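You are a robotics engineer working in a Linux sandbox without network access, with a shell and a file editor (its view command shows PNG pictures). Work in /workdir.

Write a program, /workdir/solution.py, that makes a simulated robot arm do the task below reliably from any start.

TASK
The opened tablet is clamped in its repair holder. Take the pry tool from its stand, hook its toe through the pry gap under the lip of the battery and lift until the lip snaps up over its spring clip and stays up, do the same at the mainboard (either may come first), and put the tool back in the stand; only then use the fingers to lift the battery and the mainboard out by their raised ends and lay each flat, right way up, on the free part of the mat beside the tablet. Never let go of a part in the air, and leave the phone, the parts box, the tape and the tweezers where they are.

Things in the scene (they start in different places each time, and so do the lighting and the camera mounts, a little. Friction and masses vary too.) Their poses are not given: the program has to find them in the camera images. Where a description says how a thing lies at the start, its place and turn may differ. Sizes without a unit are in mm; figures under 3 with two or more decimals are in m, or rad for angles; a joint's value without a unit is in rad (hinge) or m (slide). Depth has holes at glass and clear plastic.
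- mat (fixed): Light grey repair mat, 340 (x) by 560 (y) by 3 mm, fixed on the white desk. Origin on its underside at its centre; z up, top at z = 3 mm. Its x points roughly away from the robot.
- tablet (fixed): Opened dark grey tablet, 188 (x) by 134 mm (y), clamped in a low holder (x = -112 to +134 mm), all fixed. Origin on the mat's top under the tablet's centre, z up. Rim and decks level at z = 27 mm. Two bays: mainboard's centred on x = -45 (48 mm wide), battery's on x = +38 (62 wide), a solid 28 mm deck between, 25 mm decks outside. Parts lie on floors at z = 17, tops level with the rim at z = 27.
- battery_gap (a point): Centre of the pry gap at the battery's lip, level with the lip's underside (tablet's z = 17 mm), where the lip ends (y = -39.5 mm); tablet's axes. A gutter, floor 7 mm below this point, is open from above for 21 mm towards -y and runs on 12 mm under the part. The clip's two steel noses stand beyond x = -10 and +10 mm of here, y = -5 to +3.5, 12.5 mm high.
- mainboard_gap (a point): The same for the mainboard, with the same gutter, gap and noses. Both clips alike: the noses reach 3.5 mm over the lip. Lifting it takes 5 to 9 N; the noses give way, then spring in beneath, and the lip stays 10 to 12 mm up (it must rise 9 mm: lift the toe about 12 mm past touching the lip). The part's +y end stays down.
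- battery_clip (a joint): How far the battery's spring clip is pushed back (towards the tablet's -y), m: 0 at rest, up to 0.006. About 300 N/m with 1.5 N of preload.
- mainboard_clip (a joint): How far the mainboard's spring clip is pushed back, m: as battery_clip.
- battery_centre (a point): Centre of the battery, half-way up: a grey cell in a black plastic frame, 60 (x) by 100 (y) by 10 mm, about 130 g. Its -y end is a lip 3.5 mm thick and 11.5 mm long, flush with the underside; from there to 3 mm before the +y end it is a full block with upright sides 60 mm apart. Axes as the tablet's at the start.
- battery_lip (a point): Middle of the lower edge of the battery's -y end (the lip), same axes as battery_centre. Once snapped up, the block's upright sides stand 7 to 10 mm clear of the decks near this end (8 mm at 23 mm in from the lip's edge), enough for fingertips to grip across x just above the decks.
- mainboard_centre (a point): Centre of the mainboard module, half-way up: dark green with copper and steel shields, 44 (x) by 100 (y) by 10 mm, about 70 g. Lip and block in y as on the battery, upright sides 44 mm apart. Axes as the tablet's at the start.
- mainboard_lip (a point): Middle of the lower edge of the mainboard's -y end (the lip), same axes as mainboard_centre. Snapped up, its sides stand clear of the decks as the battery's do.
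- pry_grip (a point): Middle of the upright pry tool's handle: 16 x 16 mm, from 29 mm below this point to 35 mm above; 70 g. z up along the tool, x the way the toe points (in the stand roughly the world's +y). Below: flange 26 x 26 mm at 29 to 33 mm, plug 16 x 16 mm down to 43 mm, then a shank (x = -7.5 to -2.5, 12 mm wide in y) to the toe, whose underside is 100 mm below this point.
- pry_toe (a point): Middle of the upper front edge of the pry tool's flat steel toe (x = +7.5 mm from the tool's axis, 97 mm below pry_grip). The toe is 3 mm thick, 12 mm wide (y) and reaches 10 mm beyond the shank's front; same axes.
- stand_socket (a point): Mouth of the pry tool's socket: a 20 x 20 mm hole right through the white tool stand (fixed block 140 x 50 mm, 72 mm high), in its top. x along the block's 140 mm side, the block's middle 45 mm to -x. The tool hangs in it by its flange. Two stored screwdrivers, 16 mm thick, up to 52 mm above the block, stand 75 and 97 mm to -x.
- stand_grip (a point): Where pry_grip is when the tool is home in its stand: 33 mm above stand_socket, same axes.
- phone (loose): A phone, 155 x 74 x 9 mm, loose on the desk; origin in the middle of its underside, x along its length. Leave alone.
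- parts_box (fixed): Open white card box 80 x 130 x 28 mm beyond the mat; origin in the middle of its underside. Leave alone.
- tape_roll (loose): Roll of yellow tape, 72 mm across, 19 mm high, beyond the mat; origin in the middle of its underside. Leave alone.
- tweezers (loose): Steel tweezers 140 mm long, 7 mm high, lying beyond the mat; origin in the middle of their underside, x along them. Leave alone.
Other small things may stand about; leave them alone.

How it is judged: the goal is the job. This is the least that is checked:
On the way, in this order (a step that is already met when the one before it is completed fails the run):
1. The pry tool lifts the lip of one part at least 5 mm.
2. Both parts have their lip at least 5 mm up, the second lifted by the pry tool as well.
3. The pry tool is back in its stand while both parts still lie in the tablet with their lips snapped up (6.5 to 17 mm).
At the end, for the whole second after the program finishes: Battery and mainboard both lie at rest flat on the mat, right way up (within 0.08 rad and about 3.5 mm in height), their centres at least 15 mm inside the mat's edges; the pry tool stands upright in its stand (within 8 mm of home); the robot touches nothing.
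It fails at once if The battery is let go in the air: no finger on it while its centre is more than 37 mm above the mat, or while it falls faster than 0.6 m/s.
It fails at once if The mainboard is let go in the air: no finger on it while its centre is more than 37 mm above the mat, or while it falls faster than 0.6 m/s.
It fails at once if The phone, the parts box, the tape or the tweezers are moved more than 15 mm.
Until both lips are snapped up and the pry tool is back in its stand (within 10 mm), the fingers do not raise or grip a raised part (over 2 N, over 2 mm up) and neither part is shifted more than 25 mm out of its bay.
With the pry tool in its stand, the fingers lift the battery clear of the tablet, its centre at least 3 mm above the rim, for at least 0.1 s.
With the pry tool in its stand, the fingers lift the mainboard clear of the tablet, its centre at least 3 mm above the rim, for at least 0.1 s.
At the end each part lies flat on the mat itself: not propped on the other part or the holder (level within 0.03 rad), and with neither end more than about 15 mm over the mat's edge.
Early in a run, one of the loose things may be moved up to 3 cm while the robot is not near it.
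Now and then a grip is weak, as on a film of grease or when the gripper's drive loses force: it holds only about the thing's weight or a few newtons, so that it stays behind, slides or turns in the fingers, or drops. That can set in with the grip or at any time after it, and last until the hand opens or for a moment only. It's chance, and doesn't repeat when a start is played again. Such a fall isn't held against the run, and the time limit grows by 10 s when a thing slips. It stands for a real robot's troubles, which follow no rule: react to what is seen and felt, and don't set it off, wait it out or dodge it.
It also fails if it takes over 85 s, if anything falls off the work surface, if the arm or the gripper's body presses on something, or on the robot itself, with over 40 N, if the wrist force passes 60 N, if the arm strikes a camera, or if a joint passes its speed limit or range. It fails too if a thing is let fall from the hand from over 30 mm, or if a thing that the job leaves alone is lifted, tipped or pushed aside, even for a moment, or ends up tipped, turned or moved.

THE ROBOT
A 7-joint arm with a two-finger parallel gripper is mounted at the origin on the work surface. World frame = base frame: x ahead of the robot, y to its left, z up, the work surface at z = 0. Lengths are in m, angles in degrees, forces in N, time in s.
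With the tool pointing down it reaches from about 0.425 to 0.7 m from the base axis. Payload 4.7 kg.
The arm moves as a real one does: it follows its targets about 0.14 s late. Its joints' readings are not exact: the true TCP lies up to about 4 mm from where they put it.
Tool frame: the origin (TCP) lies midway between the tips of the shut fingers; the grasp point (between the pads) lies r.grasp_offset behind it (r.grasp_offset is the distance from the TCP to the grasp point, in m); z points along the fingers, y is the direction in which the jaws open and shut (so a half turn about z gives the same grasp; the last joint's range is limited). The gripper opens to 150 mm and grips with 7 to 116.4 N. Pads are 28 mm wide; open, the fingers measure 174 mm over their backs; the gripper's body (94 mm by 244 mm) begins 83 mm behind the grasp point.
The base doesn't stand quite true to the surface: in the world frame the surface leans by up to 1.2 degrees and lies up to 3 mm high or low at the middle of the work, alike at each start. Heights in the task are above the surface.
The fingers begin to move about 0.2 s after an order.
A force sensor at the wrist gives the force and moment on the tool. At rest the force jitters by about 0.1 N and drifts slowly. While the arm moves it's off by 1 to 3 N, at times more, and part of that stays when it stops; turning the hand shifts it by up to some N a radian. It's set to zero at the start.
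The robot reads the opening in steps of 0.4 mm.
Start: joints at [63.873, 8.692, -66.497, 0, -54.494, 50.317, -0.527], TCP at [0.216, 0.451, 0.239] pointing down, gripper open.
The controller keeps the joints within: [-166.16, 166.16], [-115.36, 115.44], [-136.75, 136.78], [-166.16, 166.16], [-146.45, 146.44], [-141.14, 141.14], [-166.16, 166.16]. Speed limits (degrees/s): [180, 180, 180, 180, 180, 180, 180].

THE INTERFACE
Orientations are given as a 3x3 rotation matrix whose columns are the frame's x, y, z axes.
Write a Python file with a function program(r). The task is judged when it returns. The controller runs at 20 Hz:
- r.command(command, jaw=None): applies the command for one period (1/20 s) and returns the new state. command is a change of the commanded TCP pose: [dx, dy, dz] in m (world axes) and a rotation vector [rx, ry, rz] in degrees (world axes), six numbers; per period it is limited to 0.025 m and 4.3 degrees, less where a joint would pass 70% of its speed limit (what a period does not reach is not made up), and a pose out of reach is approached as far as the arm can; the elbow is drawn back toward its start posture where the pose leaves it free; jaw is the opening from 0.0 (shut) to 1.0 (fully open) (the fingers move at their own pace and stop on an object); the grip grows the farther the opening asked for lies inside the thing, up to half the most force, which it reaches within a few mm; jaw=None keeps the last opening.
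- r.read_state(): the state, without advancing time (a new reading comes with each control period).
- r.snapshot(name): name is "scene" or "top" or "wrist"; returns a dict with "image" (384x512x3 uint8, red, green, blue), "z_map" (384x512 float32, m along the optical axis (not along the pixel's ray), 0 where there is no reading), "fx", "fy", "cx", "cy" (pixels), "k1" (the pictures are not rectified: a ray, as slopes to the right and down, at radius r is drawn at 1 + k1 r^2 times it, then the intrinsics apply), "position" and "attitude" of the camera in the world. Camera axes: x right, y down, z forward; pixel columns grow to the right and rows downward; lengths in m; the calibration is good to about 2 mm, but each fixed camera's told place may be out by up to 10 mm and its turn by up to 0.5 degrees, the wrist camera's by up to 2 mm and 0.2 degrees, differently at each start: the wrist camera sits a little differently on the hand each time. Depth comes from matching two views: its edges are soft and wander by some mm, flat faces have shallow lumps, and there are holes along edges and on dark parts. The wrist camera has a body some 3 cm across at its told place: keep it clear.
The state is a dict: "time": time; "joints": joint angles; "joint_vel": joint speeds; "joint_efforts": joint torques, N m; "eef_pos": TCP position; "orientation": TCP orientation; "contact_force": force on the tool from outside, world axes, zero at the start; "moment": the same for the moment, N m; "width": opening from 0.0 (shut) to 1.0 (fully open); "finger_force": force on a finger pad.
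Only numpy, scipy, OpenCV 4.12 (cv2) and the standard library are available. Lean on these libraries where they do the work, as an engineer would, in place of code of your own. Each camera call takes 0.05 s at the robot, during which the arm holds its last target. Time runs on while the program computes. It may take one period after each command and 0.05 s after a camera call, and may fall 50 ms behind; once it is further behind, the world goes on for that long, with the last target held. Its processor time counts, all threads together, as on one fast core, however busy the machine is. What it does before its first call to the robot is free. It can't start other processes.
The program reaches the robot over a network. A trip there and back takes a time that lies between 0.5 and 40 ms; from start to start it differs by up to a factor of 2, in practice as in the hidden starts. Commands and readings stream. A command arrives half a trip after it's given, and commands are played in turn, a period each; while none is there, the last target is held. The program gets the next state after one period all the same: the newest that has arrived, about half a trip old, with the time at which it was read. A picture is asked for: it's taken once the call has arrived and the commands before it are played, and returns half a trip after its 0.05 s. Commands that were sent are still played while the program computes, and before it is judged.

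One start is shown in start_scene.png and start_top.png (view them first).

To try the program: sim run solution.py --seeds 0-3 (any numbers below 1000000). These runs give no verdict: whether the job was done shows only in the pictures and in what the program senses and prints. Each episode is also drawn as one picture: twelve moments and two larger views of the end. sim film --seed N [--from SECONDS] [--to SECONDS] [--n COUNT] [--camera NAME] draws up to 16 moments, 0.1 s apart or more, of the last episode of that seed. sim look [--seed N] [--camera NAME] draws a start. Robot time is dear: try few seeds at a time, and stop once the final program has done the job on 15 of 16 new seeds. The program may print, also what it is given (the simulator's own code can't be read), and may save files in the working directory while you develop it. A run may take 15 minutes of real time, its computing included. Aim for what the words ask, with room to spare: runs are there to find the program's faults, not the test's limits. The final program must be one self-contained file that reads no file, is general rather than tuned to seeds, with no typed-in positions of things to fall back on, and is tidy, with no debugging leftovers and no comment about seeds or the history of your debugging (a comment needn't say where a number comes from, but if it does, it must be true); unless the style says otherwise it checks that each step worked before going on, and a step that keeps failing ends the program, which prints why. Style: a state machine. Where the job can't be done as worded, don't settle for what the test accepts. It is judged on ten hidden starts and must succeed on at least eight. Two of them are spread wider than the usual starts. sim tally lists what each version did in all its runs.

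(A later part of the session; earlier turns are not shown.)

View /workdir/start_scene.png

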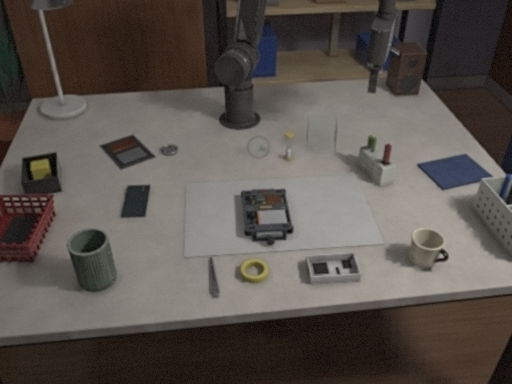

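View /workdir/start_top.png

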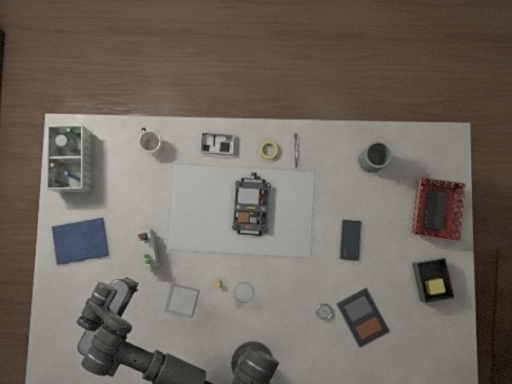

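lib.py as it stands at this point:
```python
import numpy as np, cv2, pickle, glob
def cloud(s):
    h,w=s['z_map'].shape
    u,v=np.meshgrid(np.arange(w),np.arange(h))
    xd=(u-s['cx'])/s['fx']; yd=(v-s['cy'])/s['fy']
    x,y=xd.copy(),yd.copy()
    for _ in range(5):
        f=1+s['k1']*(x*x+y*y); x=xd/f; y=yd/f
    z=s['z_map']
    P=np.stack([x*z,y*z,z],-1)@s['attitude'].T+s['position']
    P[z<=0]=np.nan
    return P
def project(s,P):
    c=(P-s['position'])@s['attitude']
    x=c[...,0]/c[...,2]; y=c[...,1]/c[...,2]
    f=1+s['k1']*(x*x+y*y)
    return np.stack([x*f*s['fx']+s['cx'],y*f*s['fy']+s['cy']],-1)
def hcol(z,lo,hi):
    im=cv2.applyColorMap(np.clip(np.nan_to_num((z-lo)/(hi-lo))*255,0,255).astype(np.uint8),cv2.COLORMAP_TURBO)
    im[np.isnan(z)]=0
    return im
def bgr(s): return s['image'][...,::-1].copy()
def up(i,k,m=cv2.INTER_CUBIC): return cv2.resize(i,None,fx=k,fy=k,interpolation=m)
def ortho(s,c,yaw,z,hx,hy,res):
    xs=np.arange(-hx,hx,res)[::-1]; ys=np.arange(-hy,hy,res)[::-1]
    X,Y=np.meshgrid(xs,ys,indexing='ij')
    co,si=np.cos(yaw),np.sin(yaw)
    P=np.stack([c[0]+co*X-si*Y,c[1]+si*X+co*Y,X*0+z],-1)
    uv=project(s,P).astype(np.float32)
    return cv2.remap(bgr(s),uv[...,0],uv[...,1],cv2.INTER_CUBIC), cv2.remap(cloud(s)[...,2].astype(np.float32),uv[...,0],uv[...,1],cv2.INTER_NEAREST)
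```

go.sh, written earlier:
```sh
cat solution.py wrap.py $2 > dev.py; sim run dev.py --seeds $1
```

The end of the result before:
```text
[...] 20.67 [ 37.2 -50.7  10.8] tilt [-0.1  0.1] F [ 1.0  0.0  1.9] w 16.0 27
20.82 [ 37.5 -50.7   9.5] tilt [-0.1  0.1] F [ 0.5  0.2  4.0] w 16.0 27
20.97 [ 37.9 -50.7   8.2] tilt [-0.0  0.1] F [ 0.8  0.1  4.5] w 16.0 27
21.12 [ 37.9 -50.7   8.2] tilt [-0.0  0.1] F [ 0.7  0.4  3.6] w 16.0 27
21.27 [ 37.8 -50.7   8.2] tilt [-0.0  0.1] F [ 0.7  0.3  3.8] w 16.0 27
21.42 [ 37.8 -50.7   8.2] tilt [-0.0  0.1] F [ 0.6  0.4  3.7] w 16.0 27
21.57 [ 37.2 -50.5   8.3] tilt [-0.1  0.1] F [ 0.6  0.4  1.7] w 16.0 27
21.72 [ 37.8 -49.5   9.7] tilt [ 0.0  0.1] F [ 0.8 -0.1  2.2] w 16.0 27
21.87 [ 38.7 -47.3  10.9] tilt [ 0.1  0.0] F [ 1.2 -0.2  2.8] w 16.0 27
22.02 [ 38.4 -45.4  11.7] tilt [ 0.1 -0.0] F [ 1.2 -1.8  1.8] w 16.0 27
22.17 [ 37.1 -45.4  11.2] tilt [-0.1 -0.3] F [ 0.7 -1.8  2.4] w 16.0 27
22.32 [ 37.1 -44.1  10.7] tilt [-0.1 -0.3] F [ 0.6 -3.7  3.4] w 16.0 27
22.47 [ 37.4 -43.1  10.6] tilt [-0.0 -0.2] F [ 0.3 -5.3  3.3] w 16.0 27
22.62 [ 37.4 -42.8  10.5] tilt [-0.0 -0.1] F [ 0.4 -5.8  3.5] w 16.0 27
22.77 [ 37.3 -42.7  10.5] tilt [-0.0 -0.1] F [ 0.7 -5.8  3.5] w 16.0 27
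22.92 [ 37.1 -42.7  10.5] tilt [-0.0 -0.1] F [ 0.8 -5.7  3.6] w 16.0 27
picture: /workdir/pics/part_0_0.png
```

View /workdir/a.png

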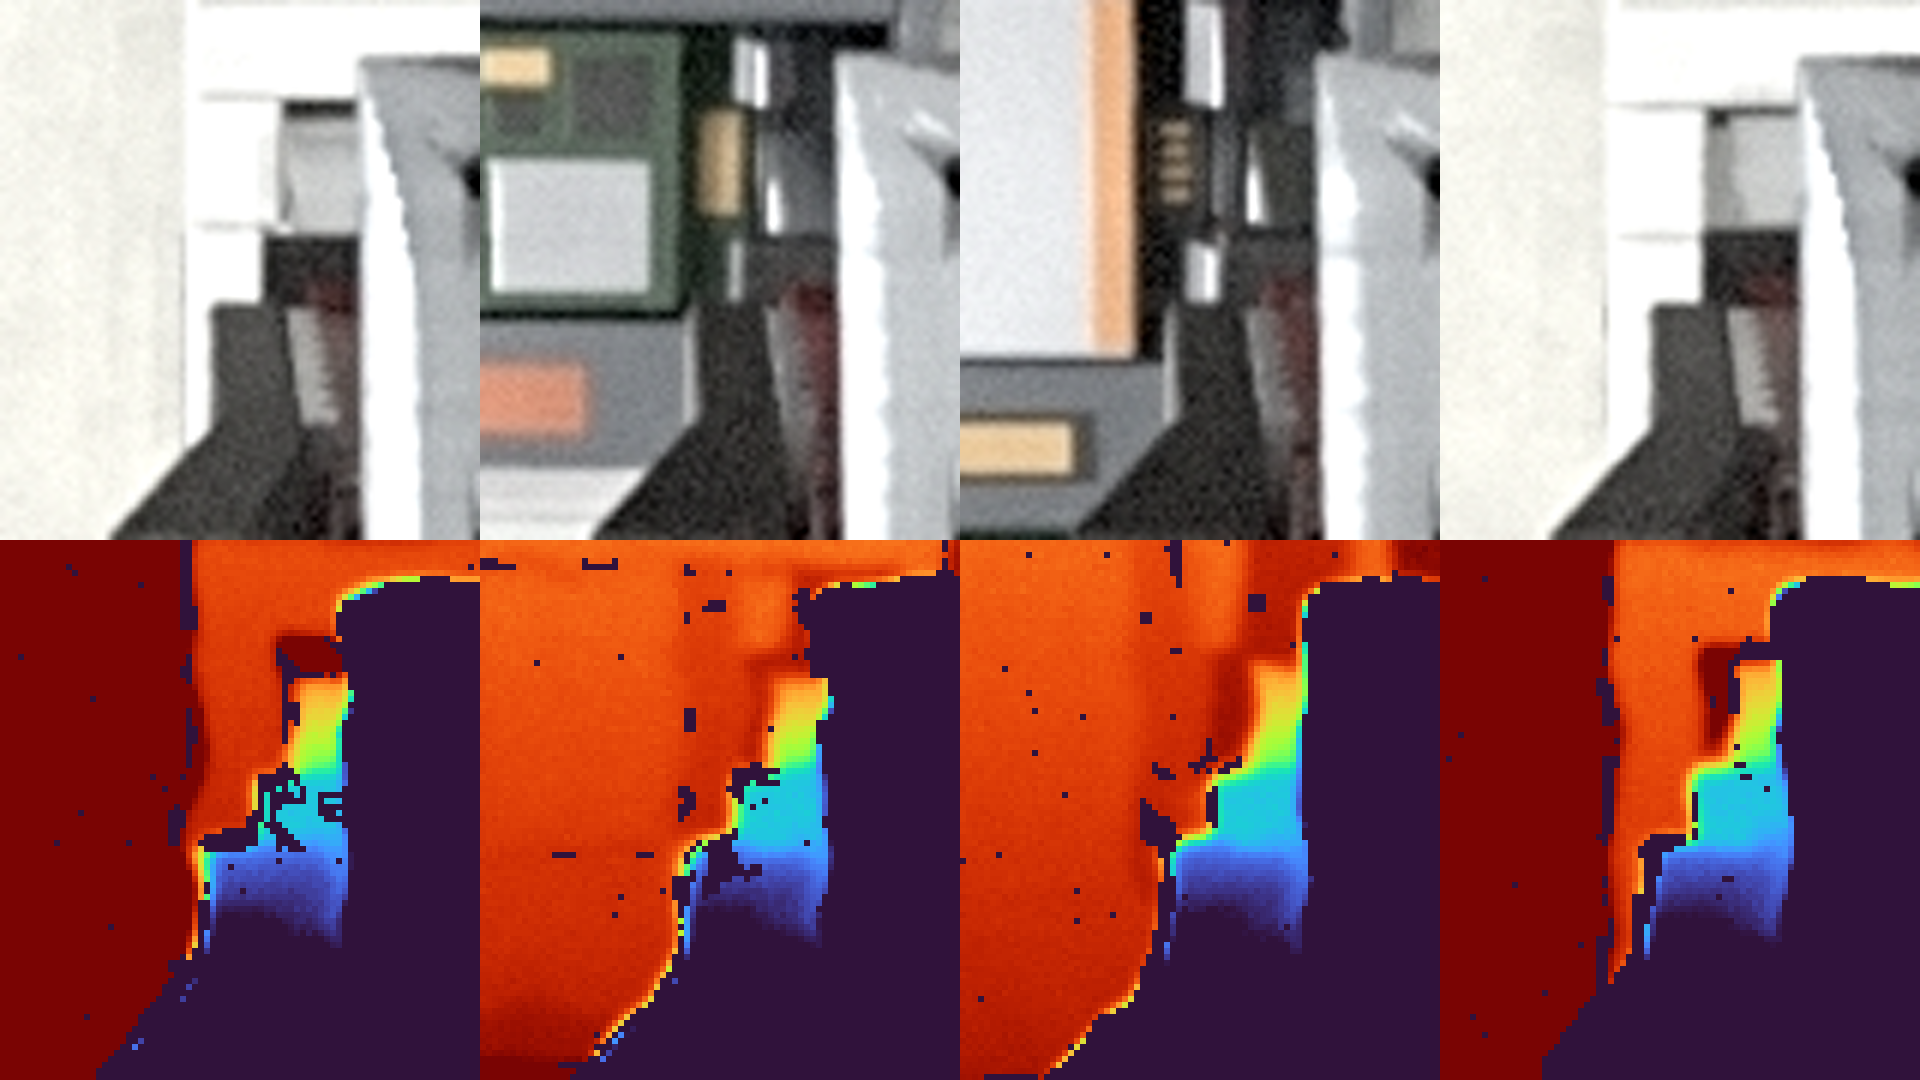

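```bash
cd /workdir; python3 - <<'E'
from lib import *
np.set_printoptions(precision=0,suppress=True,linewidth=220)
o=pickle.load(open('d/r_30186.pkl','rb'))
S=[s for s in o['shots'] if s['name']=='wrist']
for i in (4,8):
    s=S[i];P=(cloud(s)-s['s']['eef_pos'])@s['s']['orientation']*1000
    for v in range(188,222,2): print(v,*[P[v,u] for u in range(266,280,2)])
E
```

View /workdir/pics/part_0_0.png

```text
188 [-9.  8. 99.] [ -8.   6. 102.] [ -7.   4. 105.] [ -6.   2. 110.] [nan nan nan] [nan nan nan] [nan nan nan]
190 [ -5.   7. 108.] [ -5.   5. 109.] [ -5.   3. 108.] [ -5.   2. 109.] [ -5.  -0. 108.] [nan nan nan] [nan nan nan]
192 [ -3.   7. 107.] [ -4.   6. 102.] [-5.  4. 99.] [-5.  2. 98.] [-6.  0. 97.] [nan nan nan] [nan nan nan]
194 [ -2.   7. 104.] [-4.  6. 96.] [-7.  5. 84.] [-8.  3. 80.] [-8.  2. 79.] [-9.  0. 76.] [nan nan nan]
196 [ -0.   7. 104.] [-2.  6. 96.] [-7.  5. 79.] [-8.  4. 73.] [-8.  2. 73.] [-8.  0. 72.] [-22.   3.  22.]
198 [  2.   7. 106.] [-1.  6. 93.] [-6.  5. 73.] [-8.  4. 67.] [-8.  2. 67.] [-9.  1. 62.] [-28.   5.  -8.]
200 [  4.   7. 104.] [-2.  6. 84.] [-6.  6. 66.] [-8.  4. 61.] [-8.  3. 62.] [nan nan nan] [nan nan nan]
202 [  5.   7. 101.] [-2.  7. 76.] [-7.  6. 59.] [-8.  5. 56.] [-8.  3. 55.] [nan nan nan] [nan nan nan]
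204 [  7.   7. 100.] [-2.  7. 70.] [-8.  7. 51.] [-8.  5. 49.] [-9.  4. 46.] [-19.   5.  11.] [nan nan nan]
206 [ 8.  8. 97.] [-0.  7. 69.] [-7.  7. 46.] [-9.  6. 40.] [-10.   4.  37.] [-19.   5.   7.] [nan nan nan]
208 [nan nan nan] [nan nan nan] [-10.   8.  30.] [-13.   7.  23.] [-13.   5.  21.] [-19.   5.   3.] [nan nan nan]
210 [nan nan nan] [nan nan nan] [-13.   8.  17.] [-13.   7.  16.] [-13.   6.  16.] [-16.   5.   8.] [nan nan nan]
212 [-12.  11.  16.] [-12.  10.  16.] [-12.   8.  16.] [-12.   7.  14.] [-12.   6.  15.] [-13.   5.  11.] [nan nan nan]
214 [-11.  11.  15.] [-11.  10.  15.] [-11.   8.  16.] [-10.   7.  16.] [-11.   6.  15.] [-12.   5.  10.] [nan nan nan]
216 [-9. 11. 16.] [-9. 10. 15.] [-9.  8. 16.] [-10.   7.  14.] [-9.  6. 15.] [-11.   5.  11.] [nan nan nan]
218 [-8. 11. 15.] [-8. 10. 15.] [-8.  8. 14.] [-9.  7. 13.] [-9.  6. 13.] [-9.  4. 12.] [nan nan nan]
220 [-8. 11. 11.] [-7. 10. 12.] [-8.  9. 12.] [-8.  7. 11.] [nan nan nan] [-9.  5.  9.] [-19.   6. -20.]
188 [ -0.   5. 133.] [ -1.   3. 129.] [nan nan nan] [nan nan nan] [nan nan nan] [nan nan nan] [nan nan nan]
190 [  6.   4. 150.] [nan nan nan] [-7.  3. 97.] [-7.  1. 96.] [-8. -0. 93.] [-19.   1.  50.] [nan nan nan]
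192 [  6.   5. 143.] [nan nan nan] [-10.   4.  78.] [-10.   2.  76.] [-11.   1.  75.] [-16.   1.  53.] [nan nan nan]
194 [  7.   5. 138.] [nan nan nan] [-9.  4. 76.] [-10.   3.  70.] [-10.   1.  69.] [-14.   1.  55.] [nan nan nan]
196 [  8.   5. 133.] [nan nan nan] [-8.  4. 74.] [-10.   3.  65.] [-10.   1.  65.] [-14.   1.  50.] [nan nan nan]
198 [  8.   5. 126.] [nan nan nan] [-6.  4. 72.] [-9.  3. 60.] [-9.  2. 60.] [-18.   2.  29.] [nan nan nan]
200 [  9.   6. 122.] [ 3.  5. 98.] [-7.  5. 64.] [-9.  4. 57.] [-9.  2. 54.] [-22.   4.   8.] [-47.  10. -83.]
202 [  9.   6. 114.] [ 1.  5. 84.] [-7.  5. 55.] [-9.  4. 51.] [-10.   3.  46.] [nan nan nan] [nan nan nan]
204 [  8.   6. 103.] [-1.  6. 73.] [-8.  6. 49.] [-9.  4. 44.] [-10.   3.  41.] [-21.   4.   2.] [nan nan nan]
206 [ 4.  7. 82.] [-2.  6. 62.] [-8.  6. 41.] [-10.   5.  36.] [-11.   4.  32.] [-19.   4.   5.] [nan nan nan]
208 [-8.  9. 38.] [-10.   8.  31.] [-12.   7.  22.] [-13.   6.  21.] [-13.   4.  19.] [-16.   4.   9.] [nan nan nan]
210 [-12.  10.  17.] [-13.   9.  15.] [-13.   7.  16.] [-13.   6.  15.] [-13.   5.  14.] [-14.   4.  12.] [nan nan nan]
212 [-12.  10.  15.] [-12.   9.  15.] [-12.   7.  14.] [-12.   6.  15.] [-12.   5.  14.] [-12.   3.  14.] [nan nan nan]
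214 [-11.  10.  14.] [-11.   9.  14.] [-11.   7.  13.] [-10.   6.  14.] [-10.   5.  15.] [-10.   3.  15.] [nan nan nan]
216 [-9. 10. 15.] [-9.  9. 16.] [-9.  7. 15.] [-10.   6.  13.] [-10.   5.  12.] [-10.   3.  12.] [-13.   3.   2.]
218 [-7. 10. 16.] [-8.  9. 14.] [-8.  7. 13.] [-9.  6. 11.] [-9.  5. 10.] [-10.   4.   8.] [-12.   3.   3.]
220 [-7. 10. 11.] [-7.  9. 11.] [-7.  7. 11.] [-9.  6.  8.] [-10.   5.   5.] [-9.  4.  5.] [-11.   3.  -0.]
```

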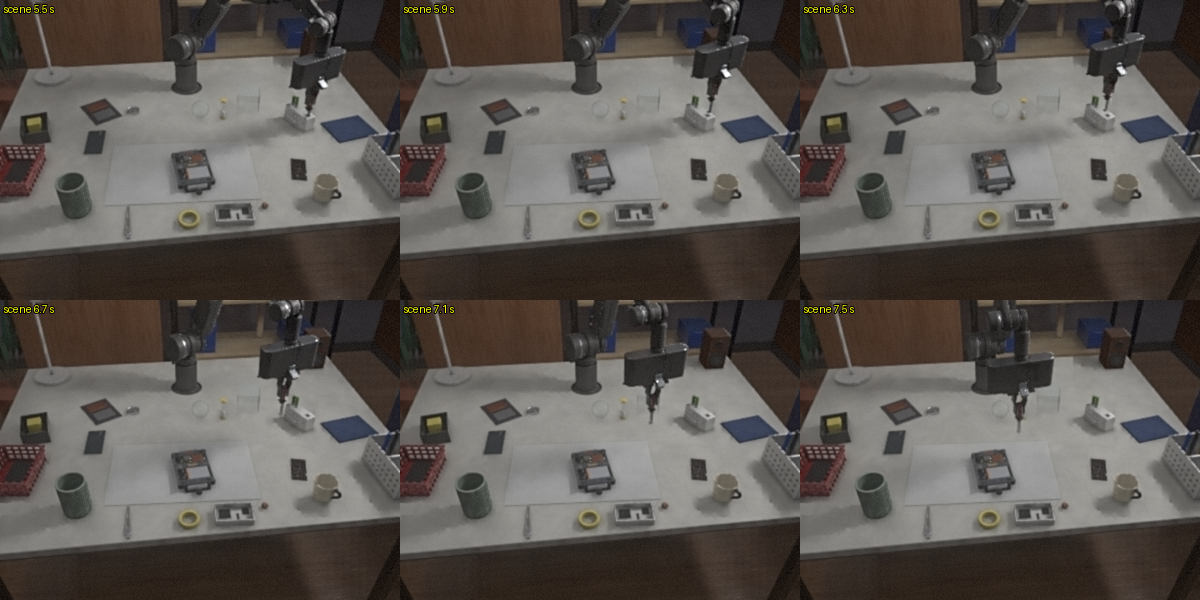

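```bash
cd /workdir; cat > x1.py <<'E'
def _fg(self):
    a=self.arm
    a.move(self.beside_stand(),Pose.upright([.62,0.02,0],-.1).hand(0,0,.17)); a.settle(); a.look(); a.look(); self.robot.snapshot('scene'); self.robot.snapshot('scene'); self.robot.snapshot('scene')
    return None
Job.find_gaps=_fg
E
sh go.sh 1-4 x1.py | grep -v ' s  ' | tee out.txt; python3 - <<'E'
from lib import *
import re
cols=[]
for f in re.findall(r'dump (\S+)',open('out.txt').read()):
    o=pickle.load(open(f,'rb'))
    S=[s for s in o['shots'] if s['name']=='wrist']; C=o['shots'][-3:]
    u,v=project(C[0],C[0]['s']['eef_pos']-[0,0,.05]).astype(int)
    sc=np.mean([bgr(c)[v-24:v+24,u-24:u+24] for c in C],0)
    s=S[-1];P=(cloud(s)-s['s']['eef_pos'])@s['s']['orientation']
    cols.append(np.vstack([up(np.clip(bgr(s)[180:228,245:293]*1.3,0,255).astype(np.uint8),10),up(hcol(P[...,2],0,.11)[180:228,245:293],10,0),up(np.clip(sc*1.4,0,255).astype(np.uint8),10)]))
cv2.imwrite('a.png',np.hstack(cols))
E
```

View /workdir/a.png

```text
seed 1: ran (12.55 s, 0.07 s of it while the program computed)
  peaks (forces smoothed over 0.04 s; joint_speed as a share of its limit): {'wrist_N': 6.53, 'joint_speed': 0.37}
  printed:
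    0.0006874005352908927
    [ 0.4762 -0.4416  0.072 ] 0.1311083679442966 [ 0.4794 -0.4654  0.0746] 0.20233637268468796 [ 0.0149 -0.0057  0.9999]
    dump d/r_12532.pkl
seed 2: ran (11.92 s, 0.07 s of it while the program computed)
  peaks (forces smoothed over 0.04 s; joint_speed as a share of its limit): {'wrist_N': 6.77, 'joint_speed': 0.32}
  printed:
    -0.0009800139421710652
    [ 0.5681 -0.4298  0.072 ] -0.5650568662918163 [ 0.5582 -0.426   0.071 ] -0.3846276903941393 [ 0.0151 -0.0046  0.9999]
    dump d/r_08045.pkl
seed 3: ran (11.19 s, 0.07 s of it while the program computed)
  peaks (forces smoothed over 0.04 s; joint_speed as a share of its limit): {'wrist_N': 6.37, 'joint_speed': 0.32}
  printed:
    -0.0013832880827892302
    [0.4702 0.3563 0.072 ] -0.35502964473189363 [0.462  0.3735 0.0735] -0.35333550308333084 [ 0.0205 -0.0049  0.9998]
    dump d/r_06694.pkl
seed 4: ran (12.16 s, 0.08 s of it while the program computed)
  peaks (forces smoothed over 0.04 s; joint_speed as a share of its limit): {'wrist_N': 6.94, 'joint_speed': 0.36}
  printed:
    -0.0005647302043284771
    [ 0.483  -0.4176  0.072 ] 0.16948998741393861 [ 0.4935 -0.4178  0.072 ] 0.21096216719771735 [ 0.0108 -0.0174  0.9998]
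    dump d/r_28591.pkl
seed 1 drawn, picture: /workdir/pics/film_24_1.png
seed 2 drawn, picture: /workdir/pics/film_24_2.png
seed 3 drawn, picture: /workdir/pics/film_24_3.png
seed 4 drawn, picture: /workdir/pics/film_24_4.png
4 run
```

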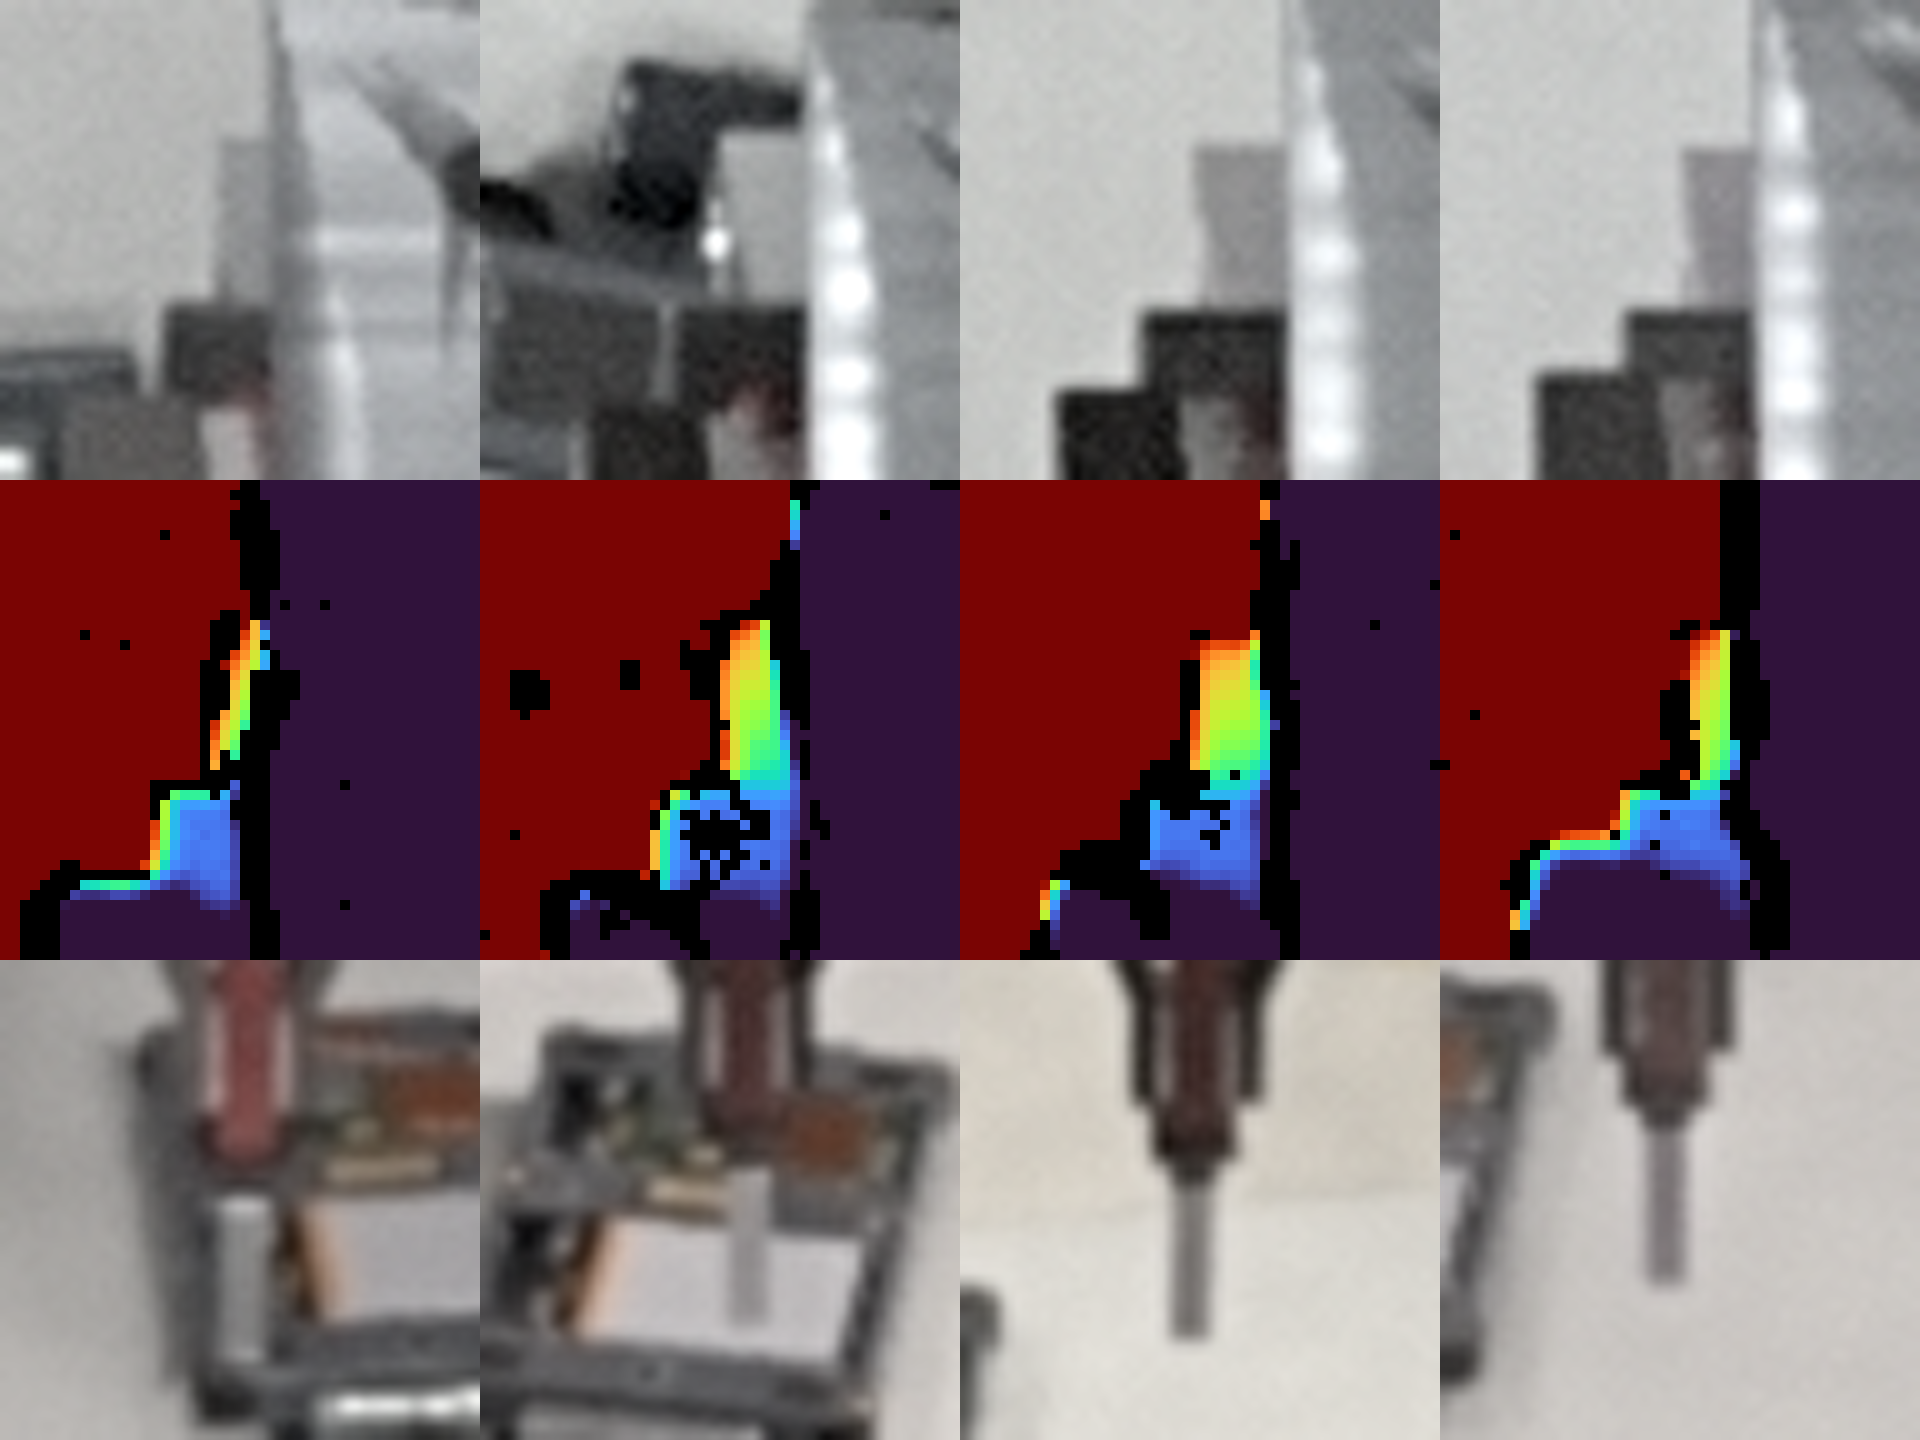

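```bash
cd /workdir; cat > x2.py <<'E'
def _s(self):
    a=self.arm; print(a.target.p)
    a.target=Pose.upright([0,0,0],0).hand(.216,.451,.239,np.radians(64.4))
    F=Pose.upright([.55,0,0.05],0)
    def T(x,y,z): return F.hand(x,y,z+.087,-np.pi/2)
    a.move(T(0,0,.1),T(0,0,.05)); a.wait(1.5); print('err',(a.pose.p-a.target.p)*1000,Rotation.from_matrix(a.pose.R@a.target.R.T).as_rotvec(degrees=True))
    out={}
    for k,ki in ((0,0),(.5,0),(.9,0),(.5,.12)):
        ref=[a.target]*6; rows=[]; I=np.zeros(3); cur=T(0,0,.05)
        def run(goals,v,ramp,hold):
            nonlocal cur,I
            keep=a.target; a.target=cur; P=a.path(goals,v,ramp)+[goals[-1]]*hold; a.target=keep; cur=goals[-1]
            for p in P:
                e=.4*ref[-3].p+.6*ref[-4].p-a.pose.p; I=I*.95+ki*e
                ref.append(p); a.step(p.shifted(k*e+I)); rows.append(np.r_[p.p,a.pose.p,a.pose.R[:,2]])
        run([T(.083,.011,.05),T(.083,.011,.035)],.15,.3,0)
        run([T(.083,.011,.01)],.025,.15,4)
        run([T(.083,.022,.01)],.02,.15,4)
        run([T(.083,.022,.026)],.02,.15,4)
        run([T(.083,.011,.026)],.025,.15,4)
        run([T(.083,.011,.05),T(0,0,.05)],.12,.3,16)
        out[k,ki]=np.array(rows)
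    _pk.dump(out,open('d/sys.pkl','wb')); self.robot.snapshot('top')
Job.survey=_s
E
sh go.sh 0 x2.py; python3 - <<'E'
from lib import *
o=pickle.load(open('d/sys.pkl','rb')); im=np.full((4*300,1700,3),255,np.uint8)
for i,(k,r) in enumerate(o.items()):
    y0=150+300*i
    for g in range(-5,6): cv2.line(im,(0,y0+g*25),(1700,y0+g*25),(220,)*3 if g else (0,0,0))
    ref=np.vstack([r[:1,:3]]*3+[r[:-3,:3]])*.4+np.vstack([r[:1,:3]]*2+[r[:-2,:3]])*.6
    e=(r[:,3:6]-ref)*1000
    for a,c in enumerate(((0,0,255),(0,160,0),(255,0,0))):
        cv2.polylines(im,[np.int32(np.c_[np.arange(len(r))*10,y0-np.clip(e[:,a],-6,6)*25])],False,c,2)
        cv2.polylines(im,[np.int32(np.c_[np.arange(len(r))*10,y0-np.clip(np.gradient(ref[:,a])*1000,-3,3)*25])],False,c,1)
    cv2.putText(im,str(k),(1500,y0-100),0,1,(0,0,0),2)
cv2.imwrite('a.png',im)
E
```

View /workdir/a.png

```text
seed 0: ran (34.97 s)
  peaks (forces smoothed over 0.04 s; joint_speed as a share of its limit): {'wrist_N': 8.59, 'joint_speed': 0.27}
  printed:
      0.0 s  _s
    [0.2097 0.4486 0.2295]
    err [ 0.0375 -0.0294 -0.4999] [ 0.0005 -0.0014  0.0067]
    dump d/r_30186.pkl
seed 0 drawn, picture: /workdir/pics/film_25_0.png
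1 run
```

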